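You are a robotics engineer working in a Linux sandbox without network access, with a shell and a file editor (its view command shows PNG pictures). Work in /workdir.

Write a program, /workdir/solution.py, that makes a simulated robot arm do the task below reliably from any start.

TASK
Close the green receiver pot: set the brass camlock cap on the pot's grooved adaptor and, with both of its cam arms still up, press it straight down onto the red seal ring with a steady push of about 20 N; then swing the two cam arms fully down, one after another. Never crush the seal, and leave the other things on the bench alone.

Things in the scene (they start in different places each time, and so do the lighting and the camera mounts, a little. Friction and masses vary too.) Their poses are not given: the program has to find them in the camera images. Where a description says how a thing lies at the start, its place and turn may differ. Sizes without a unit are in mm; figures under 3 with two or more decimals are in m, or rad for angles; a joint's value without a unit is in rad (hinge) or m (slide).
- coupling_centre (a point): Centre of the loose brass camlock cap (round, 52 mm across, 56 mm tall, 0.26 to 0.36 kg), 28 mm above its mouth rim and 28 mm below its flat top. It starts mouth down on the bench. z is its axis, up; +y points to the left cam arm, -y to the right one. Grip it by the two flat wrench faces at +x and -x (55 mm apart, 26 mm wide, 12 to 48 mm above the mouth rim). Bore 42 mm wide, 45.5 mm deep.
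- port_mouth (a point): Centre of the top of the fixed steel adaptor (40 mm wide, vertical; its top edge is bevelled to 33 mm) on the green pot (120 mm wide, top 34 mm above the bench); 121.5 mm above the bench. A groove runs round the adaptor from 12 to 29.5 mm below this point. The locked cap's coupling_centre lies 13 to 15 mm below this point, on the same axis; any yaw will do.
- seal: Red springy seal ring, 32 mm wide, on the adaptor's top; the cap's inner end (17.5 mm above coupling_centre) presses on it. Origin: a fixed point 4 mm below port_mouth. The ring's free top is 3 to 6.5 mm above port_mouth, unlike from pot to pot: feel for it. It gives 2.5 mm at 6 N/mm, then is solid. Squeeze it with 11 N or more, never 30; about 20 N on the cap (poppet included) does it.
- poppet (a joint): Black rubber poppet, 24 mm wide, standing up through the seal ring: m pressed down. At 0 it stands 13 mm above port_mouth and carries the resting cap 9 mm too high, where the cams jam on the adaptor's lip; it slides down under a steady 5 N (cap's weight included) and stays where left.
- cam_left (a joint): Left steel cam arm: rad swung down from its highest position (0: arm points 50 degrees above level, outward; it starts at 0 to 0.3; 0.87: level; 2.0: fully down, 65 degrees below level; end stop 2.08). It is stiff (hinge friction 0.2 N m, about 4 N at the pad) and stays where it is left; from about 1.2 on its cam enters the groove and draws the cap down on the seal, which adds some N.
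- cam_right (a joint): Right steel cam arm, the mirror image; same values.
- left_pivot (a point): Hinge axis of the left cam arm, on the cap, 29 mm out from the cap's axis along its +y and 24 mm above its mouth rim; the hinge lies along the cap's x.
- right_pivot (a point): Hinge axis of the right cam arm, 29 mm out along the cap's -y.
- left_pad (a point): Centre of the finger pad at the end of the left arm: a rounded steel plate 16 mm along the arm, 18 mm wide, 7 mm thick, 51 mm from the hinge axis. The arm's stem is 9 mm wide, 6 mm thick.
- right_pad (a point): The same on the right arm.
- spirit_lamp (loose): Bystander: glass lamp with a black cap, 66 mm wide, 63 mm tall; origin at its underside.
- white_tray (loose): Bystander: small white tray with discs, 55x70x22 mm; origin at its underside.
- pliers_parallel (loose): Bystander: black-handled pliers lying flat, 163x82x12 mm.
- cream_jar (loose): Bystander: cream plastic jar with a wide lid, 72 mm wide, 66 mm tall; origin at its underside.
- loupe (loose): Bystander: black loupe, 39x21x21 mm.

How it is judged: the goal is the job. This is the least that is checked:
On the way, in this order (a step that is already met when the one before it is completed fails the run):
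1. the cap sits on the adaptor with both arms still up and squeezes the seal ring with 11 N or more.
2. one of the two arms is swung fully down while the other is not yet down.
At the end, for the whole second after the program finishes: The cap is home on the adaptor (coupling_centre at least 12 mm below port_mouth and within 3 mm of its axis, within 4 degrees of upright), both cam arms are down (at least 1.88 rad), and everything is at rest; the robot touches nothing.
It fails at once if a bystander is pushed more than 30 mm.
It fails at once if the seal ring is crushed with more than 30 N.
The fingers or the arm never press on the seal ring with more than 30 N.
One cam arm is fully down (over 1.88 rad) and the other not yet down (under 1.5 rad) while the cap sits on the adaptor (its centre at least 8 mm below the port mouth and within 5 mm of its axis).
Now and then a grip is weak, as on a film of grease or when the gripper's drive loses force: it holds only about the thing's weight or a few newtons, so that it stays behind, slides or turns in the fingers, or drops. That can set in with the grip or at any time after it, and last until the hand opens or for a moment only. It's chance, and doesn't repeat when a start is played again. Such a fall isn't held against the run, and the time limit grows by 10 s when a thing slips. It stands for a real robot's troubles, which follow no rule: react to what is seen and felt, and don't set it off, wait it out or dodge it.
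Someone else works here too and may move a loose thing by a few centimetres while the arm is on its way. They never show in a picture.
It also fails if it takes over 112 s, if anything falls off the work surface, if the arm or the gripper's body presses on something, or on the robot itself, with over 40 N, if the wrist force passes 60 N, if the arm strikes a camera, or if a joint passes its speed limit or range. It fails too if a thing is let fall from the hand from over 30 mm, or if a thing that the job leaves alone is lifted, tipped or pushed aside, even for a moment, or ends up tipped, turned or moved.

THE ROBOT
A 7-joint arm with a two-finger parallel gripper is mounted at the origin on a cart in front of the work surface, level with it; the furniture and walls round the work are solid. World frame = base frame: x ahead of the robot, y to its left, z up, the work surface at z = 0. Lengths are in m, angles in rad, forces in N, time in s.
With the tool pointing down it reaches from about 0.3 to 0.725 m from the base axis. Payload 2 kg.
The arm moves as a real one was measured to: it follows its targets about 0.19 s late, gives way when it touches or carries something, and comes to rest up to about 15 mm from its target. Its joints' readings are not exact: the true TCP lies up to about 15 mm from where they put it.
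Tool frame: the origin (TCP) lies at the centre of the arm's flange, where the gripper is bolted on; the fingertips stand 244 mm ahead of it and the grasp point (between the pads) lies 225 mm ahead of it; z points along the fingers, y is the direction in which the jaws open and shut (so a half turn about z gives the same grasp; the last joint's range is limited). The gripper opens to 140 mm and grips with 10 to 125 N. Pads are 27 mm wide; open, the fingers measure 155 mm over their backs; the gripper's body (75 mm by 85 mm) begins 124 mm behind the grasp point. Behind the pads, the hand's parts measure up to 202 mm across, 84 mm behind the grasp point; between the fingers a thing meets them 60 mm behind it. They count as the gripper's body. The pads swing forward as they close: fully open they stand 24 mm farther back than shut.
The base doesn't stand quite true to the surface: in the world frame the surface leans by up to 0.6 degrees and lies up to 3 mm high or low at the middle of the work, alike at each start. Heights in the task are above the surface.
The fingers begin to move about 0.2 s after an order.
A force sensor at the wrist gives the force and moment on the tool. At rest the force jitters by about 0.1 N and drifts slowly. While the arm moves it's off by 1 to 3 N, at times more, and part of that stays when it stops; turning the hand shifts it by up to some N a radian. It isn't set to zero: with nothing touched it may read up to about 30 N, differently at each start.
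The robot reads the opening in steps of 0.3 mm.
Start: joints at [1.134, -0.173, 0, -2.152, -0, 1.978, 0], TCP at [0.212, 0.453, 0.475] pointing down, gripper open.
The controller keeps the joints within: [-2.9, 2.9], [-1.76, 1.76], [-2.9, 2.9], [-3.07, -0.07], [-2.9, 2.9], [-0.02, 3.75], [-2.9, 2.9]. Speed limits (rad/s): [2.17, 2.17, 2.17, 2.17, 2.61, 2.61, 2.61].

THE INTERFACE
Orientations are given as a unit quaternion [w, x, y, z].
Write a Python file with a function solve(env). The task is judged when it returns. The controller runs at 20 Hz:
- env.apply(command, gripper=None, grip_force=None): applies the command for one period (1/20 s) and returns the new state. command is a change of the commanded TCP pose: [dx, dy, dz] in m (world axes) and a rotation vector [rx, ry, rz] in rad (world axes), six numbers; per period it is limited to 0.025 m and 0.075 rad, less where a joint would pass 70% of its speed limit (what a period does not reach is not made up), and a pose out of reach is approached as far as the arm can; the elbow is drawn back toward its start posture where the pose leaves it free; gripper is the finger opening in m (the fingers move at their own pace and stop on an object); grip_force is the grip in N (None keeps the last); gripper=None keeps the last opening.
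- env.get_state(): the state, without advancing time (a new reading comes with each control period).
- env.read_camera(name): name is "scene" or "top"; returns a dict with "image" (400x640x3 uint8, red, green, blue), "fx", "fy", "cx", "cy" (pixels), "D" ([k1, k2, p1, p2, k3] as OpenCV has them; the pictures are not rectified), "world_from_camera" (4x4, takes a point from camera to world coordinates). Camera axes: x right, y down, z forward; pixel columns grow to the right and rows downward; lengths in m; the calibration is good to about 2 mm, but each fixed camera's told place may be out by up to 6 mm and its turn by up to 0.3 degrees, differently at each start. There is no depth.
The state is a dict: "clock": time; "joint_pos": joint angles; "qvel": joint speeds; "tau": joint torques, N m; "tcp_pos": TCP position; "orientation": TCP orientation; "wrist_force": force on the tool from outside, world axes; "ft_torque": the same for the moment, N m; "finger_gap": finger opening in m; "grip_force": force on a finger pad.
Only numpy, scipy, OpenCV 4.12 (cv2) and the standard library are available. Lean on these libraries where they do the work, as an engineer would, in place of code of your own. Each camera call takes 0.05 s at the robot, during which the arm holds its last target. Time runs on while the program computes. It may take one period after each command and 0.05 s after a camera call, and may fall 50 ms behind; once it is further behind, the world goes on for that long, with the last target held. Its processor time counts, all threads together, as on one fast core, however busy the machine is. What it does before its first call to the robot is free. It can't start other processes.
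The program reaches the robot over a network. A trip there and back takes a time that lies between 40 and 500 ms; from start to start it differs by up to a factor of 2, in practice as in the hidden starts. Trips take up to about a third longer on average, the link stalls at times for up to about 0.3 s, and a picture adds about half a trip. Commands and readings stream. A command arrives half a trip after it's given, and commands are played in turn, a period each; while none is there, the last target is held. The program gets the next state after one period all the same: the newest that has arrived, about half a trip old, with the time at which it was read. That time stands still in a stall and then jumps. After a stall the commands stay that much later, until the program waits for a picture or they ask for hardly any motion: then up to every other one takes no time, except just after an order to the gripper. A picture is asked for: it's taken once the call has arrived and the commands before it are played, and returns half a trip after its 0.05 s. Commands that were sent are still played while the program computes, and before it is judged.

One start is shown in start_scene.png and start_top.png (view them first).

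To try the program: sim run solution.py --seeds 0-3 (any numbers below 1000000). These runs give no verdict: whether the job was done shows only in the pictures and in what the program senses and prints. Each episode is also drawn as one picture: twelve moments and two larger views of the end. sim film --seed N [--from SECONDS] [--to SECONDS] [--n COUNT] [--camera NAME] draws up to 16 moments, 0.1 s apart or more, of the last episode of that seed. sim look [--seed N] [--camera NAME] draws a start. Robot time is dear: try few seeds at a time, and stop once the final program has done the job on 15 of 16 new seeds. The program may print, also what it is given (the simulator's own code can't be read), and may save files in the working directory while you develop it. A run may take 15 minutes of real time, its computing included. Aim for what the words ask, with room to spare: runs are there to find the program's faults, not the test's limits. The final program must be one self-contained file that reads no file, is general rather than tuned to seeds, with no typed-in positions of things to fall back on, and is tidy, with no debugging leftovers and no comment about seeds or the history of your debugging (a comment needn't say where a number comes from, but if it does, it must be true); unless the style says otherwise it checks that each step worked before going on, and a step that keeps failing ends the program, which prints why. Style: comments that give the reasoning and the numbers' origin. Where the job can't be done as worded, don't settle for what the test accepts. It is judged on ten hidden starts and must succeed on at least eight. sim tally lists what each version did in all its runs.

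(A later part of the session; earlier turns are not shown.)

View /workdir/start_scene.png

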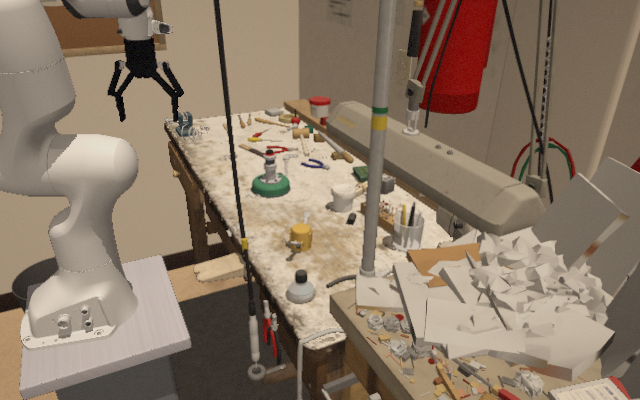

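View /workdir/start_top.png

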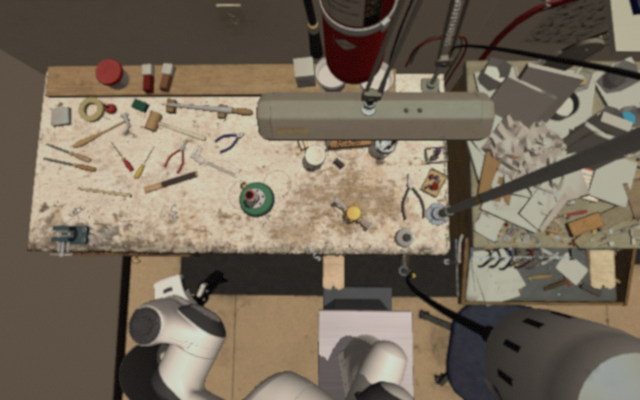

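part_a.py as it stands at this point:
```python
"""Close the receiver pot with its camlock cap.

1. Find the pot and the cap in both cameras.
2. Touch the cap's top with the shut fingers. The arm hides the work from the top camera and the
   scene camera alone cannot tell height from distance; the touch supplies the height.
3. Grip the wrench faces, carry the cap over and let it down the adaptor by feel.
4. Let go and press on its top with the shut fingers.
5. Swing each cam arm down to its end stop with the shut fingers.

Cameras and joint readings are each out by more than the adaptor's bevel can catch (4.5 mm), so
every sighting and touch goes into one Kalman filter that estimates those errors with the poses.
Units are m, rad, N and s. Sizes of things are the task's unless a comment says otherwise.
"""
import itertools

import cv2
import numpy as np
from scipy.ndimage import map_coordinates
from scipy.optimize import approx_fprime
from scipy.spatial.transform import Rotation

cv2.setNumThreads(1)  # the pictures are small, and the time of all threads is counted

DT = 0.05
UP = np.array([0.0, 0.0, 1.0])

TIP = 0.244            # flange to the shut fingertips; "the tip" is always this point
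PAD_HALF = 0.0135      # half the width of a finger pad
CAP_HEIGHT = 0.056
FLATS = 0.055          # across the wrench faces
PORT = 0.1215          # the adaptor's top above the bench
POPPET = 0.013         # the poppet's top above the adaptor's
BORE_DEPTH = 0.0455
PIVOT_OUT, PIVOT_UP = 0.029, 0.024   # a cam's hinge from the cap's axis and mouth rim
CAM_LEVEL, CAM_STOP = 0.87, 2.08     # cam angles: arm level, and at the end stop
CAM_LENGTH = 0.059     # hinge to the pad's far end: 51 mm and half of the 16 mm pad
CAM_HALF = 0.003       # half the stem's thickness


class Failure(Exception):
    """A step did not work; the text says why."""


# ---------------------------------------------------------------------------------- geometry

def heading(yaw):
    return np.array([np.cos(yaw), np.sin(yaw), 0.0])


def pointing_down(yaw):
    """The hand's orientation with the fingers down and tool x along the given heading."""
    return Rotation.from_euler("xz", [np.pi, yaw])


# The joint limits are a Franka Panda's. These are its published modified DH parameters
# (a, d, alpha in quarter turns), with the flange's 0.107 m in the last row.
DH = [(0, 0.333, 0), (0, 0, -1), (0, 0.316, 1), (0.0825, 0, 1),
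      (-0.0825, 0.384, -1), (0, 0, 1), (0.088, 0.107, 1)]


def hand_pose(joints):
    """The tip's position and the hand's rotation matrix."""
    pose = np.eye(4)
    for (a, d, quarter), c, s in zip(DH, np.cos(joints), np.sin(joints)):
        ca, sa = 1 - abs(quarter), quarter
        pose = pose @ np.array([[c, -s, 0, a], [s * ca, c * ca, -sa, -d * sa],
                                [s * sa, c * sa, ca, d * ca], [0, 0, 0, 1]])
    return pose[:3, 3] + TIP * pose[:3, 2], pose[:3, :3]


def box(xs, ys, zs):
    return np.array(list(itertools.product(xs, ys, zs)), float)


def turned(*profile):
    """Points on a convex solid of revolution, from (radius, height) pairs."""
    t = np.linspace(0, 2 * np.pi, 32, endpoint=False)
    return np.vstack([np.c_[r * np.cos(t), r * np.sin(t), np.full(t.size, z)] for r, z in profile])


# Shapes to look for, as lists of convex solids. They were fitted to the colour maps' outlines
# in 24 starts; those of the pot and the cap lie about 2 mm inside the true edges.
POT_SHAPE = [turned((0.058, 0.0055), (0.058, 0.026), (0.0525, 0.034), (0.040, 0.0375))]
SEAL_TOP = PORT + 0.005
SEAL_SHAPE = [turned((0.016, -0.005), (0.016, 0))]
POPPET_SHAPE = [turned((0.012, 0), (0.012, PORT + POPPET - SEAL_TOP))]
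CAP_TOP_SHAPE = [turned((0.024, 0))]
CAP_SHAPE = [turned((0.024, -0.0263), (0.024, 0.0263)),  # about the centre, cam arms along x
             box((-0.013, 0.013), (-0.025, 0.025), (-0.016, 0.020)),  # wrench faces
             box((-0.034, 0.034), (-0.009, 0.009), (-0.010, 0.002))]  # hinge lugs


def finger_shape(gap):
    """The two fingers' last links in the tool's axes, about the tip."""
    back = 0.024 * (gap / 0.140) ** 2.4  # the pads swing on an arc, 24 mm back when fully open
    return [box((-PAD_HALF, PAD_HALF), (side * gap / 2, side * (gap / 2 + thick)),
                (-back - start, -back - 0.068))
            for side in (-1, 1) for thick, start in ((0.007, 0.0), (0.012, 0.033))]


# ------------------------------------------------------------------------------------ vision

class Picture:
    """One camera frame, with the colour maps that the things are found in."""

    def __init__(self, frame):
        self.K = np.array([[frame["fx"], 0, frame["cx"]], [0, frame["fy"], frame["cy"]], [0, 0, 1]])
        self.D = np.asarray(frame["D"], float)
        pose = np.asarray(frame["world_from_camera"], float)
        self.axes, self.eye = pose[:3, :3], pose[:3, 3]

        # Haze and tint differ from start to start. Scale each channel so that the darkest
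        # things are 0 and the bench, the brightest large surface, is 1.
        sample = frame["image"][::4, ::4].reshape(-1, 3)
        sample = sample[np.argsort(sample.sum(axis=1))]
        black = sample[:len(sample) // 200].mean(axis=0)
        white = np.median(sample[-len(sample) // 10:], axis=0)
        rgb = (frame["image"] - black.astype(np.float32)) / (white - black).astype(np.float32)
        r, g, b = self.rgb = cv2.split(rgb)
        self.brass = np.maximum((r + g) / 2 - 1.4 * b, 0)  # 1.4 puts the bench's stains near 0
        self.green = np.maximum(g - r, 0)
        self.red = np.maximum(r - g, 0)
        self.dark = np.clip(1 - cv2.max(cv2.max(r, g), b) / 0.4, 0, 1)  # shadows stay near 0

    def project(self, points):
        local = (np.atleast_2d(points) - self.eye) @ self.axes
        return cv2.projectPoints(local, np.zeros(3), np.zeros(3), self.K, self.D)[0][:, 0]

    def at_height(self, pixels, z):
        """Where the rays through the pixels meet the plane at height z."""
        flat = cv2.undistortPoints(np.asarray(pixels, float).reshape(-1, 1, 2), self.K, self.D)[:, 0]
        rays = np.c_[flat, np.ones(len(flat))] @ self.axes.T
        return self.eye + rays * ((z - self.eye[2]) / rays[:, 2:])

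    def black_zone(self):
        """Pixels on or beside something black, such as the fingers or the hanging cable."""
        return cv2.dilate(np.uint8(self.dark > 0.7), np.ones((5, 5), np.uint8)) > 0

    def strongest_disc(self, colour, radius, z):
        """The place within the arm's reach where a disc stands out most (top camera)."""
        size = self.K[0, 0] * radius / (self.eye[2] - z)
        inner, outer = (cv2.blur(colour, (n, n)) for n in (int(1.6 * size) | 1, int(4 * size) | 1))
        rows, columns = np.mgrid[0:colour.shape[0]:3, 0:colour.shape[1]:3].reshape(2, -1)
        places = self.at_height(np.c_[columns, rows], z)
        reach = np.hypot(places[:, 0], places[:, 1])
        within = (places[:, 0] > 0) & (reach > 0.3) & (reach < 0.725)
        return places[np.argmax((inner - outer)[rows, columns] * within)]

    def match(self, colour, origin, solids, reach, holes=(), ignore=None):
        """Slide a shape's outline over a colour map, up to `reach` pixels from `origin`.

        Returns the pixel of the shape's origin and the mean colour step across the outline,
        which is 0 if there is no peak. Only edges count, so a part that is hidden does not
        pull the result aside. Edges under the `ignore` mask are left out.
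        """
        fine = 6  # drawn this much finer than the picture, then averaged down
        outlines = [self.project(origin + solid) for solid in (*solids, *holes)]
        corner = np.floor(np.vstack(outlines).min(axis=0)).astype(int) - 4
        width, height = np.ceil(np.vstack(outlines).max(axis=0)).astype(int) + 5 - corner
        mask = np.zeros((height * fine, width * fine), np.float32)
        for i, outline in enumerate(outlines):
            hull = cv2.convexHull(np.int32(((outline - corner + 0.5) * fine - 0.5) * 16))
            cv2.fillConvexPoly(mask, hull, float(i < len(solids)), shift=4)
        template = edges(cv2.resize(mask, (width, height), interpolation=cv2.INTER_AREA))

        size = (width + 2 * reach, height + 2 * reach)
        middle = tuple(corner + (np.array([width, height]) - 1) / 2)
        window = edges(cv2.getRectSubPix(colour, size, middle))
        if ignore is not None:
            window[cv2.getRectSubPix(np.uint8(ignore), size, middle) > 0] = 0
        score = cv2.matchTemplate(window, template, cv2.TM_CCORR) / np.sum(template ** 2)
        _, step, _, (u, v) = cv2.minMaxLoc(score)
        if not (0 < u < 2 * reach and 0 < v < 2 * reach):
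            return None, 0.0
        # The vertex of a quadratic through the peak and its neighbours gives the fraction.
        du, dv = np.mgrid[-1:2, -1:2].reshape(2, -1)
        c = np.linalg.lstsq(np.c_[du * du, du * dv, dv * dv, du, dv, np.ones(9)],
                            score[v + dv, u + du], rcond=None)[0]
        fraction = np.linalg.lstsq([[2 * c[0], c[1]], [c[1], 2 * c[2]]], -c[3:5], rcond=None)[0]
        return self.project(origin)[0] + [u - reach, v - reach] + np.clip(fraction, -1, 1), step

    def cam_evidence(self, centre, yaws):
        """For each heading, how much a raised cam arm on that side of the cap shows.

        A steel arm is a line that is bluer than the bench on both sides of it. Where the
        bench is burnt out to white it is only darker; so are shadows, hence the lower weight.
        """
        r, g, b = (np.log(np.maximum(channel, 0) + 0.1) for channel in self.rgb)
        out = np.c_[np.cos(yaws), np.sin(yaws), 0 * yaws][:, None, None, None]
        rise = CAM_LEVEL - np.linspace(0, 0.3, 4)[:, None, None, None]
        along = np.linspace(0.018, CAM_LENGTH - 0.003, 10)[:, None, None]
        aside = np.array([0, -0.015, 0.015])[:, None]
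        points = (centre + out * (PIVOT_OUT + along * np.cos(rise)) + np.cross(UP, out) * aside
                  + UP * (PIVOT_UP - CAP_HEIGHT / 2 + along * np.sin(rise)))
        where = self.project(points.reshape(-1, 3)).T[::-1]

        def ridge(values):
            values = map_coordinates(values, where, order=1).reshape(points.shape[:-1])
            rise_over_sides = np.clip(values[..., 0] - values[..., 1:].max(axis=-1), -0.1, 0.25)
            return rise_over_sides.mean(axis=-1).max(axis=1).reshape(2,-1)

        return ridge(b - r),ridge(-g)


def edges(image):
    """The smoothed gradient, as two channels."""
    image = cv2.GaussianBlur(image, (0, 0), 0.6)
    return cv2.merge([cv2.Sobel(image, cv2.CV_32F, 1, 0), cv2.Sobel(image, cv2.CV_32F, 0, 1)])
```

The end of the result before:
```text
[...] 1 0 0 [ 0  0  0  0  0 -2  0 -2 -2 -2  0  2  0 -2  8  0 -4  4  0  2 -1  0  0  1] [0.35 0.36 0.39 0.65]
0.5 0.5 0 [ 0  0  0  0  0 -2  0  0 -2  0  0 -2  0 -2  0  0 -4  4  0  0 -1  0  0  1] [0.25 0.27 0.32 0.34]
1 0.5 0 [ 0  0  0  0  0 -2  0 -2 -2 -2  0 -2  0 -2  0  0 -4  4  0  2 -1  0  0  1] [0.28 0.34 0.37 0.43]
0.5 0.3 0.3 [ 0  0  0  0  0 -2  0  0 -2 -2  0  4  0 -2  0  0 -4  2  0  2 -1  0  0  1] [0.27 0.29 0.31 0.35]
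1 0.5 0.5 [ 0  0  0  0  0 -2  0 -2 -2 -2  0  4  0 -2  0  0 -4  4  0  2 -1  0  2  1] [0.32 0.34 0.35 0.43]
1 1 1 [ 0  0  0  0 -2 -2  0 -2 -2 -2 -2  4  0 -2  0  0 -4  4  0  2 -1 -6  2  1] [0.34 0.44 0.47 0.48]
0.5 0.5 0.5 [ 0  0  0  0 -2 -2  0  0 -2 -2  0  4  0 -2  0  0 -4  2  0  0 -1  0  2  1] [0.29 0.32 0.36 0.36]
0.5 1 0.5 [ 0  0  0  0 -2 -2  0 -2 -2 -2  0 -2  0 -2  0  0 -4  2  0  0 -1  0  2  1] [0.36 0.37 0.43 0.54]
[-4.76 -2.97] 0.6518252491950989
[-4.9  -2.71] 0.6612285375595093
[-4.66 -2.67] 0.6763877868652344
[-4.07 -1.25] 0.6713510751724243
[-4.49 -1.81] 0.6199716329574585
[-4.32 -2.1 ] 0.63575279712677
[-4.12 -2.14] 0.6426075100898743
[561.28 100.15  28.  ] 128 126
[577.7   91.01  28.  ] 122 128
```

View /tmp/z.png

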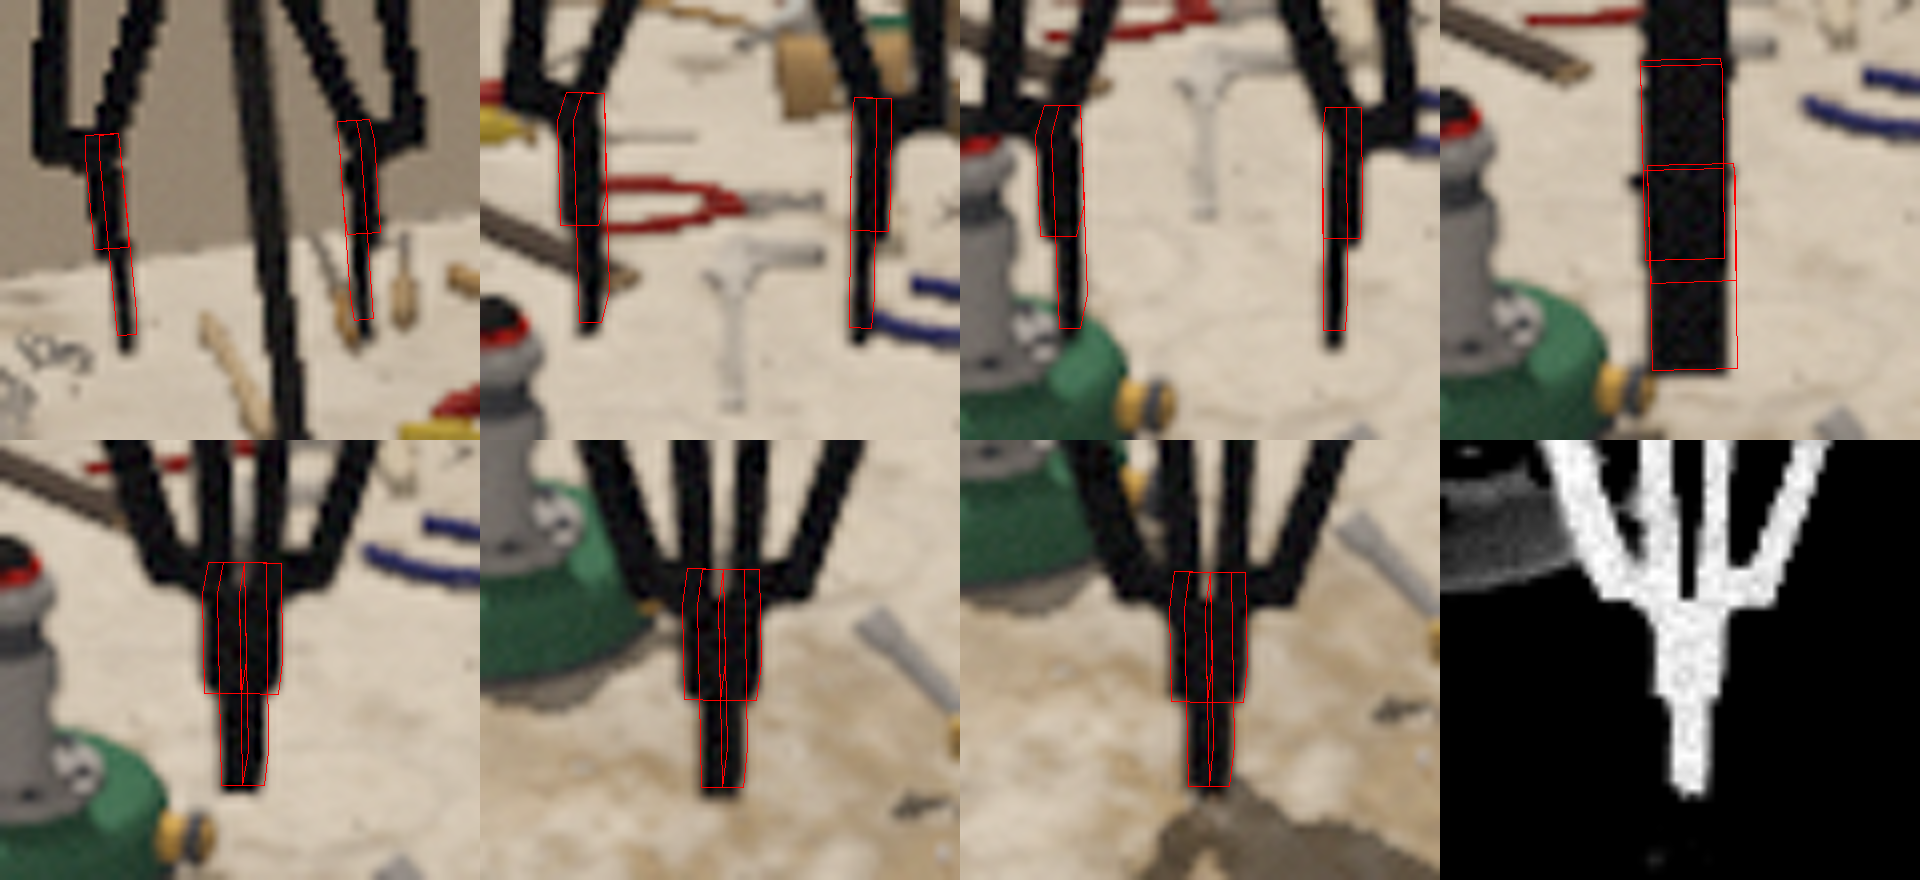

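```bash
cd /workdir; cat > t_fing.py <<'E'
from part_a import *
import pickle,glob
from scipy.optimize import minimize
np.set_printoptions(precision=2,suppress=True,linewidth=200)
log,pics=pickle.load(open(glob.glob('data/p2*')[0],'rb'))
bg=Picture(pics[0][0]).black_zone()
D=[(Picture(a),*hand_pose(st['joint_pos']),st['finger_gap'],a) for a,b,st in pics[1:]]
def fs(gap,x):
    x=np.array(x)/1e3;back=0.024*(gap/.14)**2.4
    return [box((-w,w),(sd*(gap/2+i),sd*(gap/2+o)),(-back-a,-back-b)) for sd in(-1,1) for w,i,o,a,b in((x[0],x[1],x[2],0,x[3]),(x[4],x[1],x[5],x[3],x[6]),(x[4],.004,x[7],x[6],x[6]+x[8]))]
def res(x): return [(s.match(s.dark,p+np.array([-.01,.004,.003]),[a@R.T for a in fs(g,x)],5,ignore=bg)) for s,p,R,g,_ in D]
r=minimize(lambda x:-np.mean([k for _,k in res(x)]),[11,.5,6.5,38,12,12,69,28,8],method='Powell',bounds=[(9,14),(0,2),(4,8),(33,44),(9,14),(9,14),(62,76),(26,34),(6,12)],options=dict(xtol=.05,ftol=1e-3));print(r.x,r.fun)
o=[]
for (uv,k),(s,p,R,g,a) in zip(res(r.x),D):
    print(uv-s.project(p)[0],k);sh=[x@R.T for x in fs(g,r.x)]
    c0=uv.astype(int)-[30,40];im=cv2.resize(a['image'][c0[1]:c0[1]+55,c0[0]:c0[0]+60,::-1],None,fx=8,fy=8,interpolation=cv2.INTER_CUBIC)
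    for x in sh: cv2.polylines(im,[cv2.convexHull(np.int32((s.project(p+x)+uv-s.project(p)[0]-c0+.5)*8))],1,(0,0,255))
    o.append(im)
cv2.imwrite('/tmp/z.png',np.vstack([np.hstack(o[:4]),np.hstack(o[3:])]))
E
python3 t_fing.py
```

View /tmp/z.png

```text
[11.89  1.84  4.38 37.2  11.14 11.13 70.27 27.83  7.45] -0.7524658952440534
[-4.51 -0.59] 0.7995153069496155
[-4.91 -0.79] 0.7679216861724854
[-4.51 -0.46] 0.7386947870254517
[-4.14 -0.83] 0.7418556809425354
[-4.42 -0.92] 0.7378078103065491
[-4.3  -0.96] 0.723778247833252
[-4.06 -1.11] 0.7576877474784851
```

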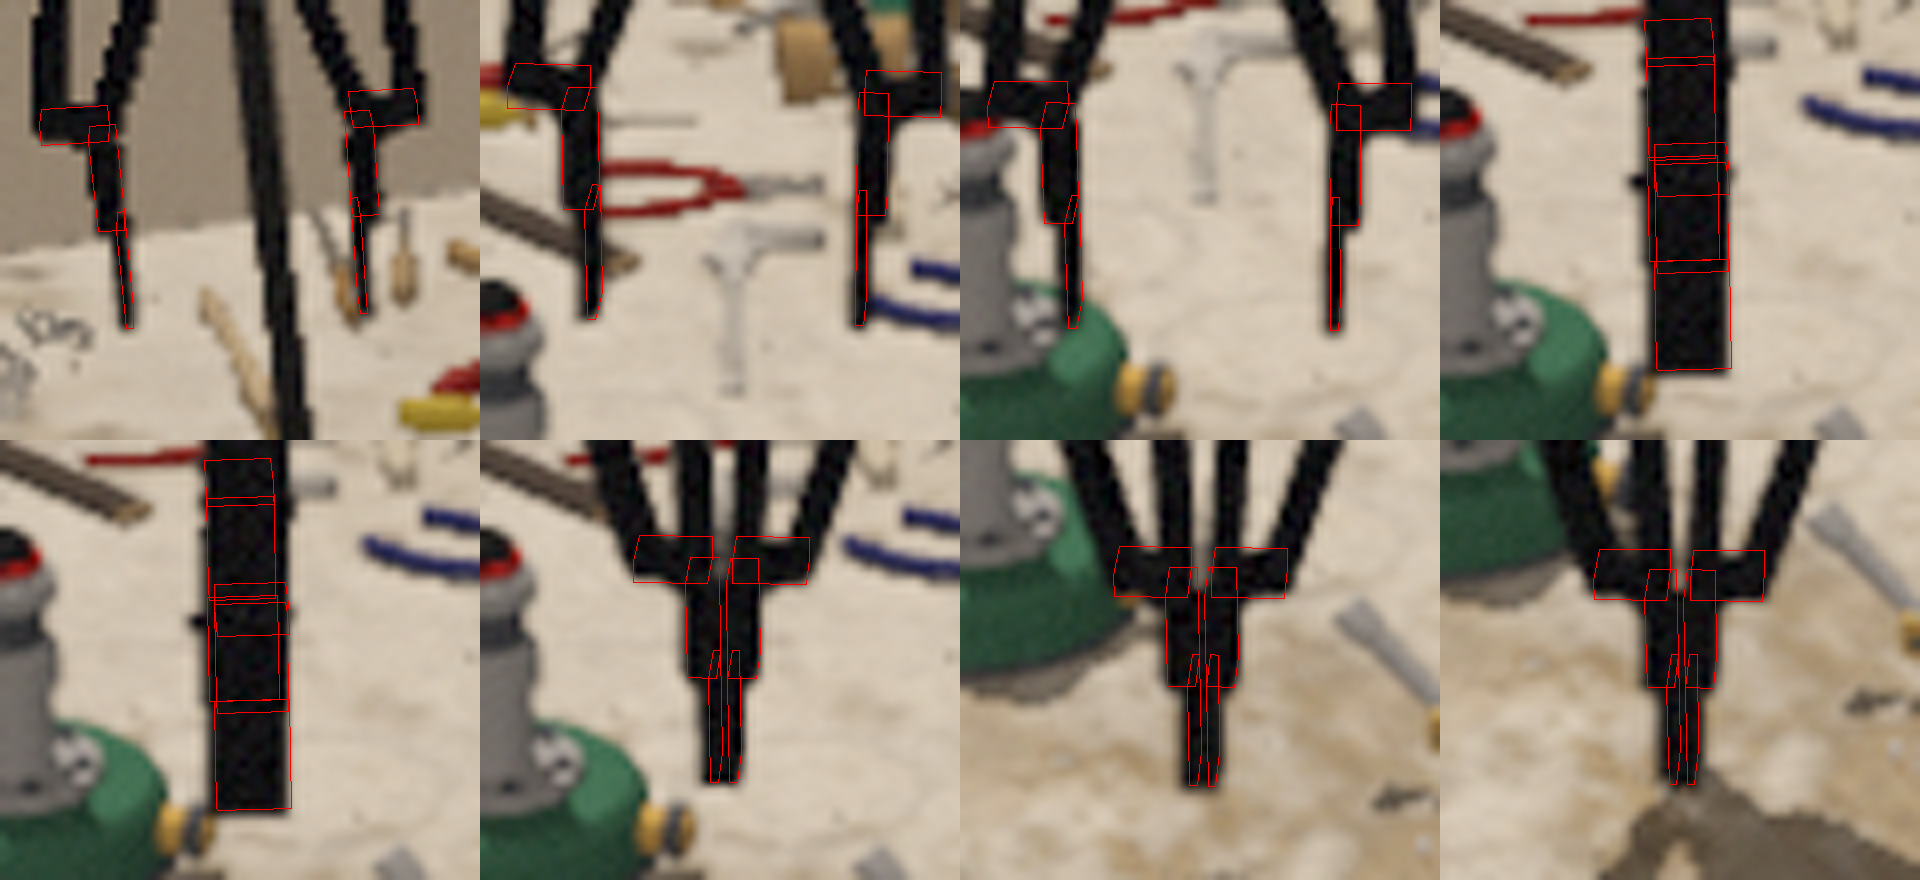

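```bash
cd /workdir; python3 - <<'E'
s=open('part_a.py').read()
a=s.index('    return [box((-PAD_HALF');b=s.index('# ------------------------------------------------------------------------------------ vision')
s=s[:a]+'''    parts = ((0.0005, 0.0055, 0.001, 0.037),  # inner face, outer face, from and to behind the tip
             (0.0005, 0.011, 0.037, 0.070),
             (0.004, 0.028, 0.070, 0.078))
    return [box((-0.012, 0.012), (side * (gap / 2 + inner), side * (gap / 2 + outer)),
                (-back - near, -back - far))
            for side in (-1, 1) for inner, outer, near, far in parts]


'''+s[b:]
s=s.replace('''in the tool's axes, about the tip."""''','''in the tool's axes, about the tip (sizes from pictures)."""''')
a=s.index('    def cam_evidence');b=s.index('def edges')
s=s[:a]+'''    def cam_evidence(self, centre, yaws):
        """How much bluer and how much darker than its sides a raised cam arm's line is.

        Each of the two results has a column for each yaw and a row for each of the two arms.
        """
        r, g, b = (np.log(np.maximum(channel, 0) + 0.1) for channel in self.rgb)
        out = np.array([heading(yaw) for yaw in (*yaws, *(yaws + np.pi))])[:, None, None, None]
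        rise = CAM_LEVEL - np.linspace(0, 0.3, 4)[:, None, None, None]  # the possible starts
        along = np.linspace(0.018, CAM_LENGTH - 0.003, 10)[:, None, None]
        aside = np.array([0, -0.015, 0.015])[:, None]  # on the arm, and clear of it on both sides
        points = (centre + out * (PIVOT_OUT + along * np.cos(rise)) + np.cross(UP, out) * aside
                  + UP * (PIVOT_UP - CAP_HEIGHT / 2 + along * np.sin(rise)))
        where = self.project(points.reshape(-1, 3)).T[::-1]

        def ridge(values):
            values = map_coordinates(values, where, order=1).reshape(points.shape[:-1])
            # Clipped, so that one strong line such as the cable cannot outvote two faint arms.
            excess = np.clip(values[..., 0] - values[..., 1:].max(axis=-1), -0.1, 0.25)
            return np.maximum(excess.mean(axis=-1).max(axis=1), 0).reshape(2, -1)

        return ridge(b - r), ridge(-g)


'''+s[b:]
s=s.replace('''    def __init__(self, frame):
        self.K''','''    def __init__(self, name, frame):
        self.name = name
        self.K''')
s=s.replace('''

# ---------------------------------------------------------------------------------- geometry''','''

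class Retry(Failure):
    """The cap is not where it was thought to be, or not held; look again and start over."""


# ---------------------------------------------------------------------------------- geometry''')
open('part_a.py','w').write(s)
E
cat > part_b.py <<'E'
# --------------------------------------------------------------------------------- estimator

class Estimate:
    """An extended Kalman filter over everything that is unknown. Nothing in it moves by itself."""

    CAMERA = [0.003] * 3 + [0.0026] * 3  # half the stated limits of 6 mm and 0.3 degrees
    SPREAD = {
        "scene": CAMERA, "top": CAMERA,  # shift and turn of each camera
        "joints": [0.007] * 7,           # reading offsets; these put the flange about 8 mm out
        "bench": [0.002, 0.006, 0.006],  # height at the pot, and slope along x and y
        "pot": [0.05] * 2,               # x, y
        "cap": [0.05] * 2,               # x, y while it stands on the bench
        "hold": [0.02] * 3,              # its centre from the tip, in tool axes, while held
    }

    def __init__(self):
        sizes = [len(spread) for spread in self.SPREAD.values()]
        self.part = {name: slice(end - size, end)
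                     for name, size, end in zip(self.SPREAD, sizes, np.cumsum(sizes))}
        self.x = np.zeros(sum(sizes))
        self.P = np.diag(np.concatenate(list(self.SPREAD.values())) ** 2)

    def __getitem__(self, name):
        return self.x[self.part[name]]

    def restart(self, name, value):
        """Forget what was known of one part and start it from a rough value."""
        part = self.part[name]
        self.x[part] = value
        self.P[part, :] = self.P[:, part] = 0
        self.loosen(name, self.SPREAD[name])

    def loosen(self, name, spread):
        self.P[self.part[name], self.part[name]] += np.diag(np.square(spread))

    def update(self, predict, seen, noise, gate=4.5):
        """Take in that predict() should give `seen`; refuse if it is over `gate` sigmas off."""
        before = self.x

        def predict_at(x):
            self.x = x
            return np.atleast_1d(predict())

        H = np.atleast_2d(approx_fprime(before, predict_at, 1e-6))
        surprise = seen - predict_at(before)
        S = H @ self.P @ H.T + np.diag(np.broadcast_to(noise, surprise.shape) ** 2)
        if surprise @ np.linalg.solve(S, surprise) > gate ** 2:
            return False
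        gain = self.P @ H.T @ np.linalg.inv(S)
        self.x = before + gain @ surprise
        self.P = self.P - gain @ S @ gain.T
        return True

    def sighting(self, picture, point, pixel, noise):
        """Take in that point() was seen at a pixel."""
        return pixel is not None and self.update(
            lambda: picture.project(self.apparent(picture, point()))[0], pixel, noise)

    def apparent(self, picture, point):
        """Where a point seems to be if the camera's told pose is believed."""
        error = self[picture.name]
        return point + error[:3] + np.cross(error[3:], point - picture.eye)

    def above_bench(self, xy, height):
        level, slope = self["bench"][0], self["bench"][1:]
        return np.r_[xy - height * slope, level + slope @ (xy - self["pot"]) + height]

    def pot(self, height):
        return self.above_bench(self["pot"], height)

    def cap(self, height=CAP_HEIGHT / 2):
        return self.above_bench(self["cap"], height)

    def hand(self, joints):
        return hand_pose(joints + self["joints"])

    def held(self, joints, height=CAP_HEIGHT / 2):
        """The point on the held cap's axis at this height above its rim."""
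        tip, axes = self.hand(joints)
        return tip + axes @ self["hold"] + UP * (height - CAP_HEIGHT / 2)


# ------------------------------------------------------------------------------------ motion

class Arm:
    """Moves the tip in the estimate's coordinates.

    Measured on this arm: it is a spring of about 0.9 N/mm, friction leaves it up to 6 mm short
    of its target, and an order shows in the readings about 0.45 s later. So long moves run open
    loop, and anything exact is finished by slow feedback.
    """

    GAIN = 1.2        # 1/s; still stable if a stall of the link doubles the delay
    GIVE = 0.0015     # m/s per N, for yielding to sideways forces: about the same loop gain
    COLLISION = 32.0  # N: over any push that is meant, under the 40 N allowed

    def __init__(self, env, estimate):
        self.env, self.estimate = env, estimate
        self.states = [env.get_state()]
        self.fresh = True
        self.target, axes = hand_pose(self.joints)
        self.turn = Rotation.from_matrix(axes)
        self.yaw = np.arctan2(axes[1, 0], axes[0, 0])
        self.zero = self.wrench()

    @property
    def joints(self):
        return np.asarray(self.states[-1]["joint_pos"])

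    @property
    def gap(self):
        return self.states[-1]["finger_gap"]

    @property
    def clock(self):
        return self.states[-1]["clock"]

    @property
    def tip(self):
        return self.estimate.hand(self.joints)[0]

    @property
    def force(self):
        return (self.wrench() - self.zero)[:3]

    def wrench(self, samples=3):
        return np.mean([np.r_[s["wrist_force"], s["ft_torque"]] for s in self.states[-samples:]], 0)

    def tare(self):
        self.zero = self.wrench(6)

    def travel(self, seconds):
        """How far the tip has moved in the last seconds."""
        then = next((s for s in reversed(self.states) if s["clock"] <= self.clock - seconds),
                    self.states[0])
        return self.tip - self.estimate.hand(then["joint_pos"])[0]

    def read(self, state):
        self.fresh = state["clock"] > self.clock  # false while the link stalls
        if self.fresh:
            self.states.append(state)

    def step(self, shift=0.0, spin=(0.0, 0.0, 0.0), **gripper):
        """One period: shift the tip's target and turn the hand about the tip."""
        turn = Rotation.from_rotvec(spin) * self.turn
        flange_shift = shift - TIP * (turn.apply(UP) - self.turn.apply(UP))
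        self.target, self.turn = self.target + shift, turn
        self.read(self.env.apply(np.r_[flange_shift, spin], **gripper))

    def wait(self, seconds):
        for _ in range(round(seconds / DT)):
            self.step()

    def rest(self):
        """Wait until the orders on their way have been carried out."""
        self.wait(0.45)
        for _ in range(20):
            if self.fresh and np.linalg.norm(self.travel(0.14)) < 0.0008:
                break
            self.step()

    def fingers(self, gap, force=None):
        """Order a gap and wait until the fingers have reached it or stopped on something."""
        self.step(gripper=gap, grip_force=force)
        start = self.clock
        for _ in range(50):
            self.step()
            stopped = np.ptp([s["finger_gap"] for s in self.states[-4:]]) < 0.0004
            if abs(self.gap - gap) < 0.002 or (stopped and self.clock > start + 0.9):
                break

    def move(self, goal, yaw=None, speed=0.2, watch=None):
        """Glide to a goal at a mean speed. watch() is called every period and may raise."""
        self.yaw = self.yaw if yaw is None else yaw
        read_tip, read_axes = hand_pose(self.joints)
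        shift = goal + read_tip - self.tip - self.target
        spin = (pointing_down(self.yaw) * self.turn.inv()).as_rotvec()
        if yaw is None:
            spin = np.zeros(3)  # keep the corrections that steering has made
        seconds = max(np.linalg.norm(shift) / speed, np.linalg.norm(spin) / 0.85, 0.4)
        progress = (1 - np.cos(np.linspace(0, np.pi, int(seconds / DT) + 2))) / 2
        for share in np.diff(progress):
            self.step(share * shift, share * spin)
            if np.linalg.norm(self.force) > self.COLLISION:
                self.step(self.travel(0.5) * -0.5)
                raise Failure("the hand ran into something")
            if watch:
                watch()

    def steer(self, velocity, upright=True):
        """One period of feedback, which also holds the hand upright. Pauses in a stall."""
        error = pointing_down(self.yaw) * Rotation.from_matrix(self.estimate.hand(self.joints)[1].T)
        self.step(self.fresh * DT * np.clip(velocity, -0.04, 0.04),
                  self.fresh * upright * DT * self.GAIN * np.clip(error.as_rotvec(), -0.05, 0.05))

    def toward(self, error):
        """The velocity that closes the level part of a position error."""
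        return self.GAIN * np.r_[error[:2], 0]

    def giving_way(self):
        """The velocity that relieves sideways force, beyond the 0.7 N that may be sensor error."""
        side = np.r_[self.force[:2], 0]
        return self.GIVE * side * max(0, 1 - 0.7 / max(np.linalg.norm(side), 1e-6))

    def lower(self, goal, speed, contact=4.0):
        """Go down onto a goal, steering over it. Returns whether something stopped the tip."""
        for _ in range(round(12 / DT)):
            error = goal - self.tip
            if self.force[2] > contact:
                self.rest()
                if self.force[2] > contact:  # at rest the sensor can be trusted
                    return True
            elif error[2] > -0.002:
                return False
            else:  # slow down in time: about half a second of travel is always still to come
                self.steer(self.toward(error) - UP * np.clip(-1.1 * error[2], 0.006, speed))
        raise Failure("the hand does not come down")

    def look(self, name):
        picture = Picture(name, self.env.read_camera(name))
        self.read(self.env.get_state())
        return picture


# --------------------------------------------------------------------------------------- job

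def cam_path():
    """The way of the fingertips' inner edge as (out, up) from a hinge, at 1 mm steps.

    Above level the flat tips ride on the arm's end, 19 mm from their inner edge, and follow its
    arc: sliding against friction would jam so steep an arm. Below level the edge itself bears
    on the stem, 38 mm from the hinge, which keeps the tips above the tallest bystander (66 mm).
    The way starts above the arm and runs on past the end stop, which is found by feel.
    """
    lever = 0.038
    high = np.linspace(CAM_LEVEL, 0, 30)
    low = np.linspace(0, CAM_LEVEL - CAM_STOP, 30)[1:]
    arc = np.r_[CAM_LENGTH * np.exp(1j * high) - (CAM_LENGTH - lever), lever * np.exp(1j * low)]
    arc += 1j * CAM_HALF * np.exp(1j * np.r_[high, low])
    way = np.r_[arc[0] + 0.014j, arc, arc[-1] - 0.05j * np.exp(1j * low[-1])]
    length = np.r_[0, np.cumsum(np.abs(np.diff(way)))]
    way = np.interp(np.arange(0, length[-1], 0.001), length, way)
    return np.c_[way.real, way.imag]


class Job:
    OPEN = 0.076      # 10 mm to spare beside each wrench face, and narrow among the bystanders
    GRIP = 80.0       # N
    GRIP_HEIGHT = 0.008  # the tip above the cap's rim: the pads cover the whole wrench faces
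    CLEAR = PORT + POPPET + 0.03  # travelling height; the poppet is the tallest thing in the way
    # On the pot the cam arms lie along the bench. Pointing across it, they would take the hand
    # under the lamp hood that overhangs the back.
    POT_YAW = np.pi / 2
    PRESS = 19.5      # N; with the cap's 3 N that is at most 23 N on the seal

    def __init__(self, env):
        self.est = Estimate()
        self.arm = Arm(env, self.est)
        self.cap_yaw = 0.0
        self.clutter = None  # black things in the scene picture that are not the fingers

    def say(self, text):
        print(f"{self.arm.clock:5.1f} s  {text}")

    # Seeing

    def find(self, picture, colour, point, shape, reach, weakest=0.04, **options):
        """The pixel of a shape near where point() should appear, or None."""
        pixel, step = picture.match(colour, self.est.apparent(picture, point()), shape, reach,
                                    **options)
        return pixel if step > weakest else None

    def cap_pixel(self, scene, point, yaw, reach):
        turn = Rotation.from_euler("z", yaw)
        return self.find(scene, scene.brass, point, [turn.apply(solid) for solid in CAP_SHAPE],
                         reach, ignore=scene.black_zone())

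    def see_fingers(self, scene):
        joints = self.arm.joints

        def tip():
            return self.est.hand(joints)[0]

        shape = [solid @ self.est.hand(joints)[1].T for solid in finger_shape(self.arm.gap)]
        pixel = self.find(scene, scene.dark, tip, shape, 14, weakest=0.2, ignore=self.clutter)
        return self.est.sighting(scene, tip, pixel, (0.3, 0.45))

    def find_pot(self, scene, top):
        est = self.est
        est.restart("pot", top.strongest_disc(top.green, 0.06, 0.03)[:2])
        for picture, colour, height, shape, reach, noise, options in (
                (top, top.green, 0, POT_SHAPE, 10, 0.3, {}),
                (top, top.red, SEAL_TOP, SEAL_SHAPE, 4, 0.25, {"holes": POPPET_SHAPE}),
                (scene, scene.green, 0, POT_SHAPE, 14, (0.25, 0.5), {})):
            def point():
                return est.pot(height)
            pixel = self.find(picture, colour, point, shape, reach, **options)
            if not est.sighting(picture, point, pixel, noise):
                raise Failure(f"the pot is not clearly seen by the {picture.name} camera")

    def find_cap(self, scene, top):
        est = self.est

        def cap_top():
            return est.cap(CAP_HEIGHT)

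        est.restart("cap", top.strongest_disc(top.brass, 0.026, CAP_HEIGHT)[:2])
        pixel = self.find(top, top.brass, cap_top, CAP_TOP_SHAPE, 8)
        if not est.sighting(top, cap_top, pixel, 0.3):
            raise Retry("the cap is not seen from above")

        # Steel is bluer than the bench. Where the bench is burnt out to white it is only darker;
        # so are shadows, but those seldom lie on both sides of the cap, hence the minimum.
        yaws = np.radians(np.arange(-24, 156, 2))  # a half turn that the last joint can reach
        bluer, darker = top.cam_evidence(est.apparent(top, est.cap()), yaws)
        bluer_aslant, _ = scene.cam_evidence(est.apparent(scene, est.cap()), yaws)
        score = bluer.sum(axis=0) + darker.min(axis=0) + 0.5 * bluer_aslant.sum(axis=0)
        self.cap_yaw = yaws[np.argmax(score)]
        pixel = self.cap_pixel(scene, est.cap, self.cap_yaw, 10)
        if not est.sighting(scene, est.cap, pixel, 0.25):
            raise Retry("the cap is not seen standing on the bench")
        self.say(f"cap at {est['cap'].round(3)}, cams along {np.degrees(self.cap_yaw):.0f} deg")

    def check_cap_stayed(self, scene, tolerance):
        """Follow a small shift of the standing cap. After a larger one its yaw is in doubt."""
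        est = self.est
        pixel = self.cap_pixel(scene, est.cap, self.cap_yaw, 10)
        if pixel is not None:
            expected = est.apparent(scene, est.cap())
            shift = np.linalg.norm(scene.at_height(pixel, expected[2])[0] - expected)
            if shift < tolerance:
                est.loosen("cap", [shift / 2] * 2)
                est.sighting(scene, est.cap, pixel, 0.3)
                return
        raise Retry("the cap has been moved")

    def see_held_cap(self):
        """Look at the cap in the hand. Returns how far it has slid down since the last look."""
        self.arm.rest()
        scene, joints = self.arm.look("scene"), self.arm.joints

        def centre():
            return self.est.held(joints)

        self.check_gap()
        self.see_fingers(scene)
        pixel = self.cap_pixel(scene, centre, self.arm.yaw, 18)
        before = self.est["hold"][2]
        if self.est.sighting(scene, centre, pixel, (0.3, 0.25)):
            return 0.0
        self.est.loosen("hold", (0.003, 0, 0.02))  # the pads leave it free in their own plane
        if not self.est.sighting(scene, centre, pixel, 0.3):
            raise Retry("the cap is not seen in the hand")
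        return self.est["hold"][2] - before

    def check_gap(self):
        if self.arm.gap < FLATS - 0.006:  # less than even the round body's 52 mm
            raise Retry("the cap has slipped out of the hand")

    # Steps

    def step_aside(self):
        """Clear both cameras' view of the cap: swing half a radian to its left."""
        arm = self.arm
        if arm.tip[2] < self.CLEAR - 0.02:
            arm.move(np.r_[arm.tip[:2], self.CLEAR])
        bearing = np.arctan2(*self.est["cap"][::-1]) + 0.5
        arm.move(0.45 * heading(bearing) + UP * (self.CLEAR + 0.02), speed=0.25)
        arm.wait(0.2)

    def pick_up(self):
        arm, est = self.arm, self.est
        arm.step(gripper=0.0, grip_force=self.GRIP)
        arm.move(est.cap(self.CLEAR), self.cap_yaw, speed=0.25)
        arm.move(est.cap(CAP_HEIGHT + 0.032), speed=0.12)  # the cam arms reach 17 mm above the top
        arm.rest()
        scene = arm.look("scene")
        self.check_cap_stayed(scene, 0.006)
        if not self.see_fingers(scene):
            raise Retry("the fingers are not seen")

        arm.tare()
        touched = arm.lower(est.cap(CAP_HEIGHT - 0.03), 0.016)
        joints = arm.joints
        if not touched or not est.update(
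                lambda: (est.hand(joints)[0] - est.cap(CAP_HEIGHT))[2], 0, 0.0004):
            raise Retry("the cap's top is not felt where it should be")
        self.see_fingers(arm.look("scene"))

        arm.move(est.cap(CAP_HEIGHT + 0.012), speed=0.08)
        arm.wait(0.2)
        arm.fingers(self.OPEN)
        if arm.lower(est.cap(self.GRIP_HEIGHT), 0.03):
            raise Retry("the fingers met something beside the cap")
        arm.rest()
        scene = arm.look("scene")
        self.see_fingers(scene)
        self.check_cap_stayed(scene, 0.006)

        arm.fingers(0.0)
        if abs(arm.gap - FLATS) > 0.002:
            raise Retry(f"the fingers closed to {arm.gap * 1000:.0f} mm, not on the wrench faces")
        # Closing centres the cap between the pads but leaves its place along them and its height.
        joints = arm.joints
        tip, axes = est.hand(joints)
        est.restart("hold", axes.T @ (est.cap() - tip))
        est.update(lambda: est["hold"][1], 0, 0.0004)
        est.update(lambda: (axes.T @ (est.held(joints) - est.cap()))[::2], 0, (0.0008, 0.0003))

        arm.move(arm.tip + UP * 0.03, speed=0.05, watch=self.check_gap)
        slid = self.see_held_cap()
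        if slid:
            raise Retry(f"the cap slid {slid * 1000:.0f} mm in the fingers")
        self.say("cap in hand")

    def put_down(self):
        """Stand the cap on the bench below, if it is still in the hand, and open the hand."""
        arm = self.arm
        if arm.gap > FLATS - 0.006 and arm.states[-1]["grip_force"] > 0:
            arm.tare()
            arm.lower(np.r_[arm.tip[:2], self.est.cap(self.GRIP_HEIGHT)[2]], 0.02)
            arm.fingers(self.OPEN)

    def tip_for_rim(self, place):
        """The tip's position that puts the held cap's mouth at a place."""
        return place + self.arm.tip - self.est.held(self.arm.joints, 0)

    def depth(self):
        """How far the held cap's mouth is below the adaptor's top."""
        return (self.est.pot(PORT) - self.est.held(self.arm.joints, 0))[2]

    def let_down(self, aim):
        """Lower the cap over the adaptor with a limited force. Returns whether it went on.

        In free air the cap is steered to the aim. Once it touches, the bevel knows better, and
        the hand gives way to it. It is on when its inner end has reached the poppet.
        """
        arm, limit = self.arm, 10.0
        on_poppet = BORE_DEPTH - POPPET
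        guided = False
        for _ in range(round(14 / DT)):
            depth, push = self.depth(), arm.force[2]
            guided = guided or depth > 0.004 or np.linalg.norm(arm.force) > 3
            stuck = push > 0.6 * limit and np.linalg.norm(arm.travel(1.2)) < 0.0006
            if depth > on_poppet or stuck:
                break
            across = arm.giving_way() if guided else arm.toward(aim - self.est.held(arm.joints, 0))
            speed = 0.011 if depth < 0.008 else 0.016
            arm.steer(across - UP * speed * np.clip(1.5 * (1 - push / limit), -1, 1), not guided)
        return self.depth() > on_poppet - 0.008

    def rim_contact(self):
        """The level direction from the cap's axis to where its rim bears, from the moment."""
        arm = self.arm
        arm.rest()
        force, moment = np.split(arm.wrench(6) - arm.zero, 2)
        tip, axes = self.est.hand(arm.joints)
        lever = self.est.held(arm.joints, 0) - (tip - TIP * axes[:, 2])
        offset = np.cross(UP, moment - np.cross(lever, force))
        return offset / np.linalg.norm(offset)

    def set_on_adaptor(self):
        arm, est = self.arm, self.est
        arm.move(np.r_[arm.tip[:2], self.CLEAR + self.GRIP_HEIGHT], speed=0.13, watch=self.check_gap)
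        arm.move(est.pot(self.CLEAR + self.GRIP_HEIGHT - 0.005), self.POT_YAW, 0.16, self.check_gap)
        self.see_held_cap()
        aim = est.pot(PORT)
        for _ in range(4):
            arm.tare()
            if self.let_down(aim):
                if not self.see_held_cap():
                    break
                self.say("the cap slid in the fingers")
                continue
            self.check_gap()
            # The rim bears on the side where the adaptor is. The bevel catches 4.5 mm.
            aim = est.held(arm.joints, 0) + 0.0045 * self.rim_contact()
            self.say("the rim caught on the adaptor's top; shifting toward it")
            arm.move(np.r_[self.tip_for_rim(aim)[:2], arm.tip[2] + 0.02], speed=0.05)
            self.see_held_cap()
        else:
            raise Failure("the cap does not go onto the adaptor")
        joints = arm.joints  # the bore's 1 mm of play now ties the pot to the hand
        est.update(lambda: (est.held(joints, 0.02) - est.pot(PORT - 0.015))[:2], 0, 0.0007, np.inf)
        self.say("cap on the adaptor")

    def press_home(self):
        """Press on the cap's top, which needs no grip. Returns the height of the pressed top."""
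        arm, est = self.arm, self.est
        resting = PORT + POPPET + CAP_HEIGHT - BORE_DEPTH  # the top, with the poppet still up
        arm.fingers(FLATS + 0.014)
        arm.move(est.pot(resting + 0.02), speed=0.08)
        arm.rest()
        arm.fingers(0.0)
        arm.tare()
        steady = 0
        for _ in range(round(14 / DT)):
            push = arm.force[2]
            if arm.tip[2] < est.pot(PORT + POPPET + 0.004)[2] - 0.012:
                raise Failure("the cap's top is not felt on the adaptor")
            steady = steady + arm.fresh if abs(push - self.PRESS) < 2 else 0
            if steady * DT >= 1.0:
                break
            across = arm.giving_way() if push > 3 else arm.toward(est.pot(resting) - arm.tip)
            # 0.9 mm/s per N closes in on the force without overshoot, despite the delay.
            arm.steer(across - UP * min(0.0009 * (self.PRESS - push), 0.014), push < 3)
        else:
            raise Failure("the push on the cap does not settle")
        top = arm.tip[2]
        sunk = est.pot(resting)[2] - top
        if sunk < 0.004:  # 9 mm or more is due; the height is known to about 2 mm
            raise Failure("the cap does not go down onto the seal")
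        self.say(f"pressed with {push:.1f} N; the cap is {sunk * 1000:.1f} mm below its rest")
        return top

    def swing_cam(self, out, top):
        """Swing down the cam arm on the side `out`. Returns the angle it was felt to reach."""
        arm, limit = self.arm, 16.0
        hinge = np.r_[self.est.pot(PORT)[:2], top - CAP_HEIGHT + PIVOT_UP] + PIVOT_OUT * out
        plane = np.array([out, UP])
        path = hinge + PAD_HALF * out + cam_path() @ plane
        arm.move(np.r_[arm.tip[:2], path[0, 2] + 0.005], speed=0.12)
        arm.move(path[0], speed=0.12)
        arm.rest()
        arm.tare()
        ahead = 0.0  # the target's place on the path, in mm
        for _ in range(round(14 / DT)):
            push = np.linalg.norm(arm.force)
            if ahead >= len(path) - 2 or (
                    push > 0.75 * limit and np.linalg.norm(arm.travel(0.5)) < 0.0006):
                break
            # The target runs ahead along the path, slower as the force grows. Feedback only
            # pulls the tip back onto the path, not along it.
            nearest = path[np.argmin(np.linalg.norm(path - arm.tip, axis=1))]
            speed = 0.024 * np.clip(2 * (1 - push / limit), 0, 1)
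            along = (path[int(ahead) + 1] - path[int(ahead)]) * 1000
            ahead += arm.fresh * speed * DT * 1000
            arm.steer(speed * along + arm.GAIN * (nearest - arm.tip), push < 3)
        edge = plane @ (arm.tip - PAD_HALF * out - hinge)
        angle = CAM_LEVEL - np.arctan2(edge[1], edge[0]) + CAM_HALF / np.linalg.norm(edge)
        self.say(f"cam arm swung to {angle:.2f} rad, held by {push:.1f} N")
        # Take the push off before rising, so that friction does not drag the arm back up.
        arm.move(arm.tip + 0.005 * out + 0.005 * UP, speed=0.06)
        return angle

    def run(self):
        arm = self.arm
        scene, top = arm.look("scene"), arm.look("top")
        self.clutter = scene.black_zone()
        self.find_pot(scene, top)
        for _ in range(5):
            try:
                self.find_cap(scene, top)
                self.pick_up()
                self.set_on_adaptor()
                break
            except Retry as reason:
                self.say(f"{reason}; looking again")
                self.put_down()
                self.step_aside()
                scene, top = arm.look("scene"), arm.look("top")
        else:
            raise Failure("the cap could not be brought to the pot")

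        cap_top = self.press_home()
        axes = self.est.hand(arm.joints)[1]
        along = heading(np.arctan2(axes[1, 0], axes[0, 0]))
        for out in (-along, along):
            if not any(self.swing_cam(out, cap_top) > 1.92 for _ in range(2)):
                raise Failure("a cam arm does not go fully down")
        arm.move(np.r_[arm.tip[:2], self.CLEAR + 0.02], speed=0.12)
        arm.rest()
        self.say("pot closed")


def solve(env):
    job = Job(env)
    try:
        job.run()
    except Failure as reason:
        job.say(f"stopped: {reason}")
E
cat > dev_tail.py <<'E'


# ---- development harness
import pickle as _pk, time as _t, traceback as _tb
class _Env:
    def __init__(s,e): s.e=e;s.log=[];s.pics=[];s.job=None
    def get_state(s): return s.e.get_state()
    def apply(s,c,**k):
        st=s.e.apply(c,**k);a=s.job.arm
        import sys
        f=sys._getframe(1);names=[]
        while f and len(names)<5: names.append(f.f_code.co_name);f=f.f_back
        s.log.append(dict(st,target=a.target.copy(),zero=a.zero.copy(),x=s.job.est.x.copy(),where='<'.join(names[1:4]),g=k));return st
    def read_camera(s,n):
        c=s.e.read_camera(n);s.pics.append((n,c,s.e.get_state(),s.job.est.x.copy()));return c
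_upd=Estimate.update
_U=[]
def _update(self,predict,seen,noise,gate=4.5):
    import sys
    r=np.atleast_1d(seen-predict());f=sys._getframe(1)
    if f.f_code.co_name=='sighting': f=f.f_back
    else: r=r*1000
    ok=_upd(self,predict,seen,noise,gate);_U.append('%s%s%s'%(f.f_code.co_name[:10],r.round(1),'' if ok else 'REFUSED'));return ok
Estimate.update=_update
def solve(env):
    e=_Env(env);job=e.job=Job(e)
    try: job.run()
    except Failure as r: job.say('stopped: %s'%r)
    except Exception: _tb.print_exc();print(_tb.format_exc())
    finally:
        tag='%d_%d'%tuple(np.round(job.est['pot']*1000))
        print(tag,' '.join(_U));print('joints',(job.est['joints']*1e3).round(1),'bench',(job.est['bench']*1e3).round(1),'hold',(job.est['hold']*1e3).round(1))
        try: e.read_camera('scene')
        except BaseException: pass
        _pk.dump((e.log,e.pics,_U),open('data/run_%d_%s.pkl'%(_t.time(),tag),'wb'))
E
cat > mk.sh <<'E'
cat part_a.py part_b.py > solution.py; cat solution.py dev_tail.py > dev.py
E
sh mk.sh; python3 - <<'E'
import pickle,glob,numpy as np
from solution import *
log,pics=pickle.load(open(glob.glob('data/p2*')[0],'rb'))
w=lambda a,b:np.mean([np.r_[s['wrist_force'],s['ft_torque']] for s in log[a:b]],0)
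d=w(876,896)-w(712,720);p,R=hand_pose(log[880]['joint_pos']);print(d,np.cross(TIP*R[:,2],d[:3]), np.std([s['ft_torque'] for s in log[876:896]],0))
E
sim run dev.py --seeds 0
```

```text
[-6.03590877 -1.24446937 20.42687999 -0.36122292  2.35360784  0.03786939] [-0.36412149  1.51083709 -0.01554881] [0.00574188 0.00452681 0.00558821]
seed 0: ran (73.71 s, 0.12 s of it while the program computed)
  peaks (forces smoothed over 0.04 s; joint_speed as a share of its limit): {'wrist_N': 9.87, 'joint_speed': 0.55}
  printed:
      0.6 s  cap at [0.502 0.113], cams along 114 deg
     11.2 s  the fingers met something beside the cap; looking again
     15.5 s  cap at [0.499 0.108], cams along 112 deg
     25.2 s  the fingers met something beside the cap; looking again
     29.7 s  cap at [0.497 0.107], cams along 108 deg
     39.4 s  the fingers met something beside the cap; looking again
     43.8 s  cap at [0.495 0.107], cams along 106 deg
     53.6 s  the fingers met something beside the cap; looking again
     57.9 s  cap at [0.494 0.106], cams along 102 deg
     67.7 s  the fingers met something beside the cap; looking again
     71.9 s  stopped: the cap could not be brought to the pot
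    447_348 find_pot[-1.  1.] find_pot[ 0.1 -0.2] find_pot[-1.6 -1.2] find_cap[ 0.5 -0. ] find_cap[1.3 0.6] check_cap_[0.1 0. ] see_finger[-1.7 -1.5] pick_up[-2.1] see_finger[ 0.1 -0.1] find_cap[2.4 0.4] find_cap[0.5 0.1] check_cap_[0.1 0. ] see_finger[-0.  -0.1] pick_up[-0.1] see_finger[-0.  0.] find_cap[2.9 1.1] find_cap[0.2 0.1] check_cap_[0.1 0.1] see_finger[-0.2 -0.1] pick_up[-0.] see_finger[-0.1  0. ] find_cap[0.  1.5] find_cap[0.2 0.1] check_cap_[0.1 0. ] see_finger[ 0.  -0.1] pick_up[0.] see_finger[ 0.  -0.2] find_cap[ 0.1 -1.1] find_cap[0.3 0. ] check_cap_[0.1 0. ] see_finger[-0.1 -0.1] pick_up[0.] see_finger[ 0.  -0.3]
    joints [ 5.6 -0.1  5.5  0.7  2.6  0.3  0. ] bench [ 0.5 -3.6  3.2] hold [0. 0. 0.]
seed 0 drawn, picture: /workdir/pics/film_26_0.png
1 run
```

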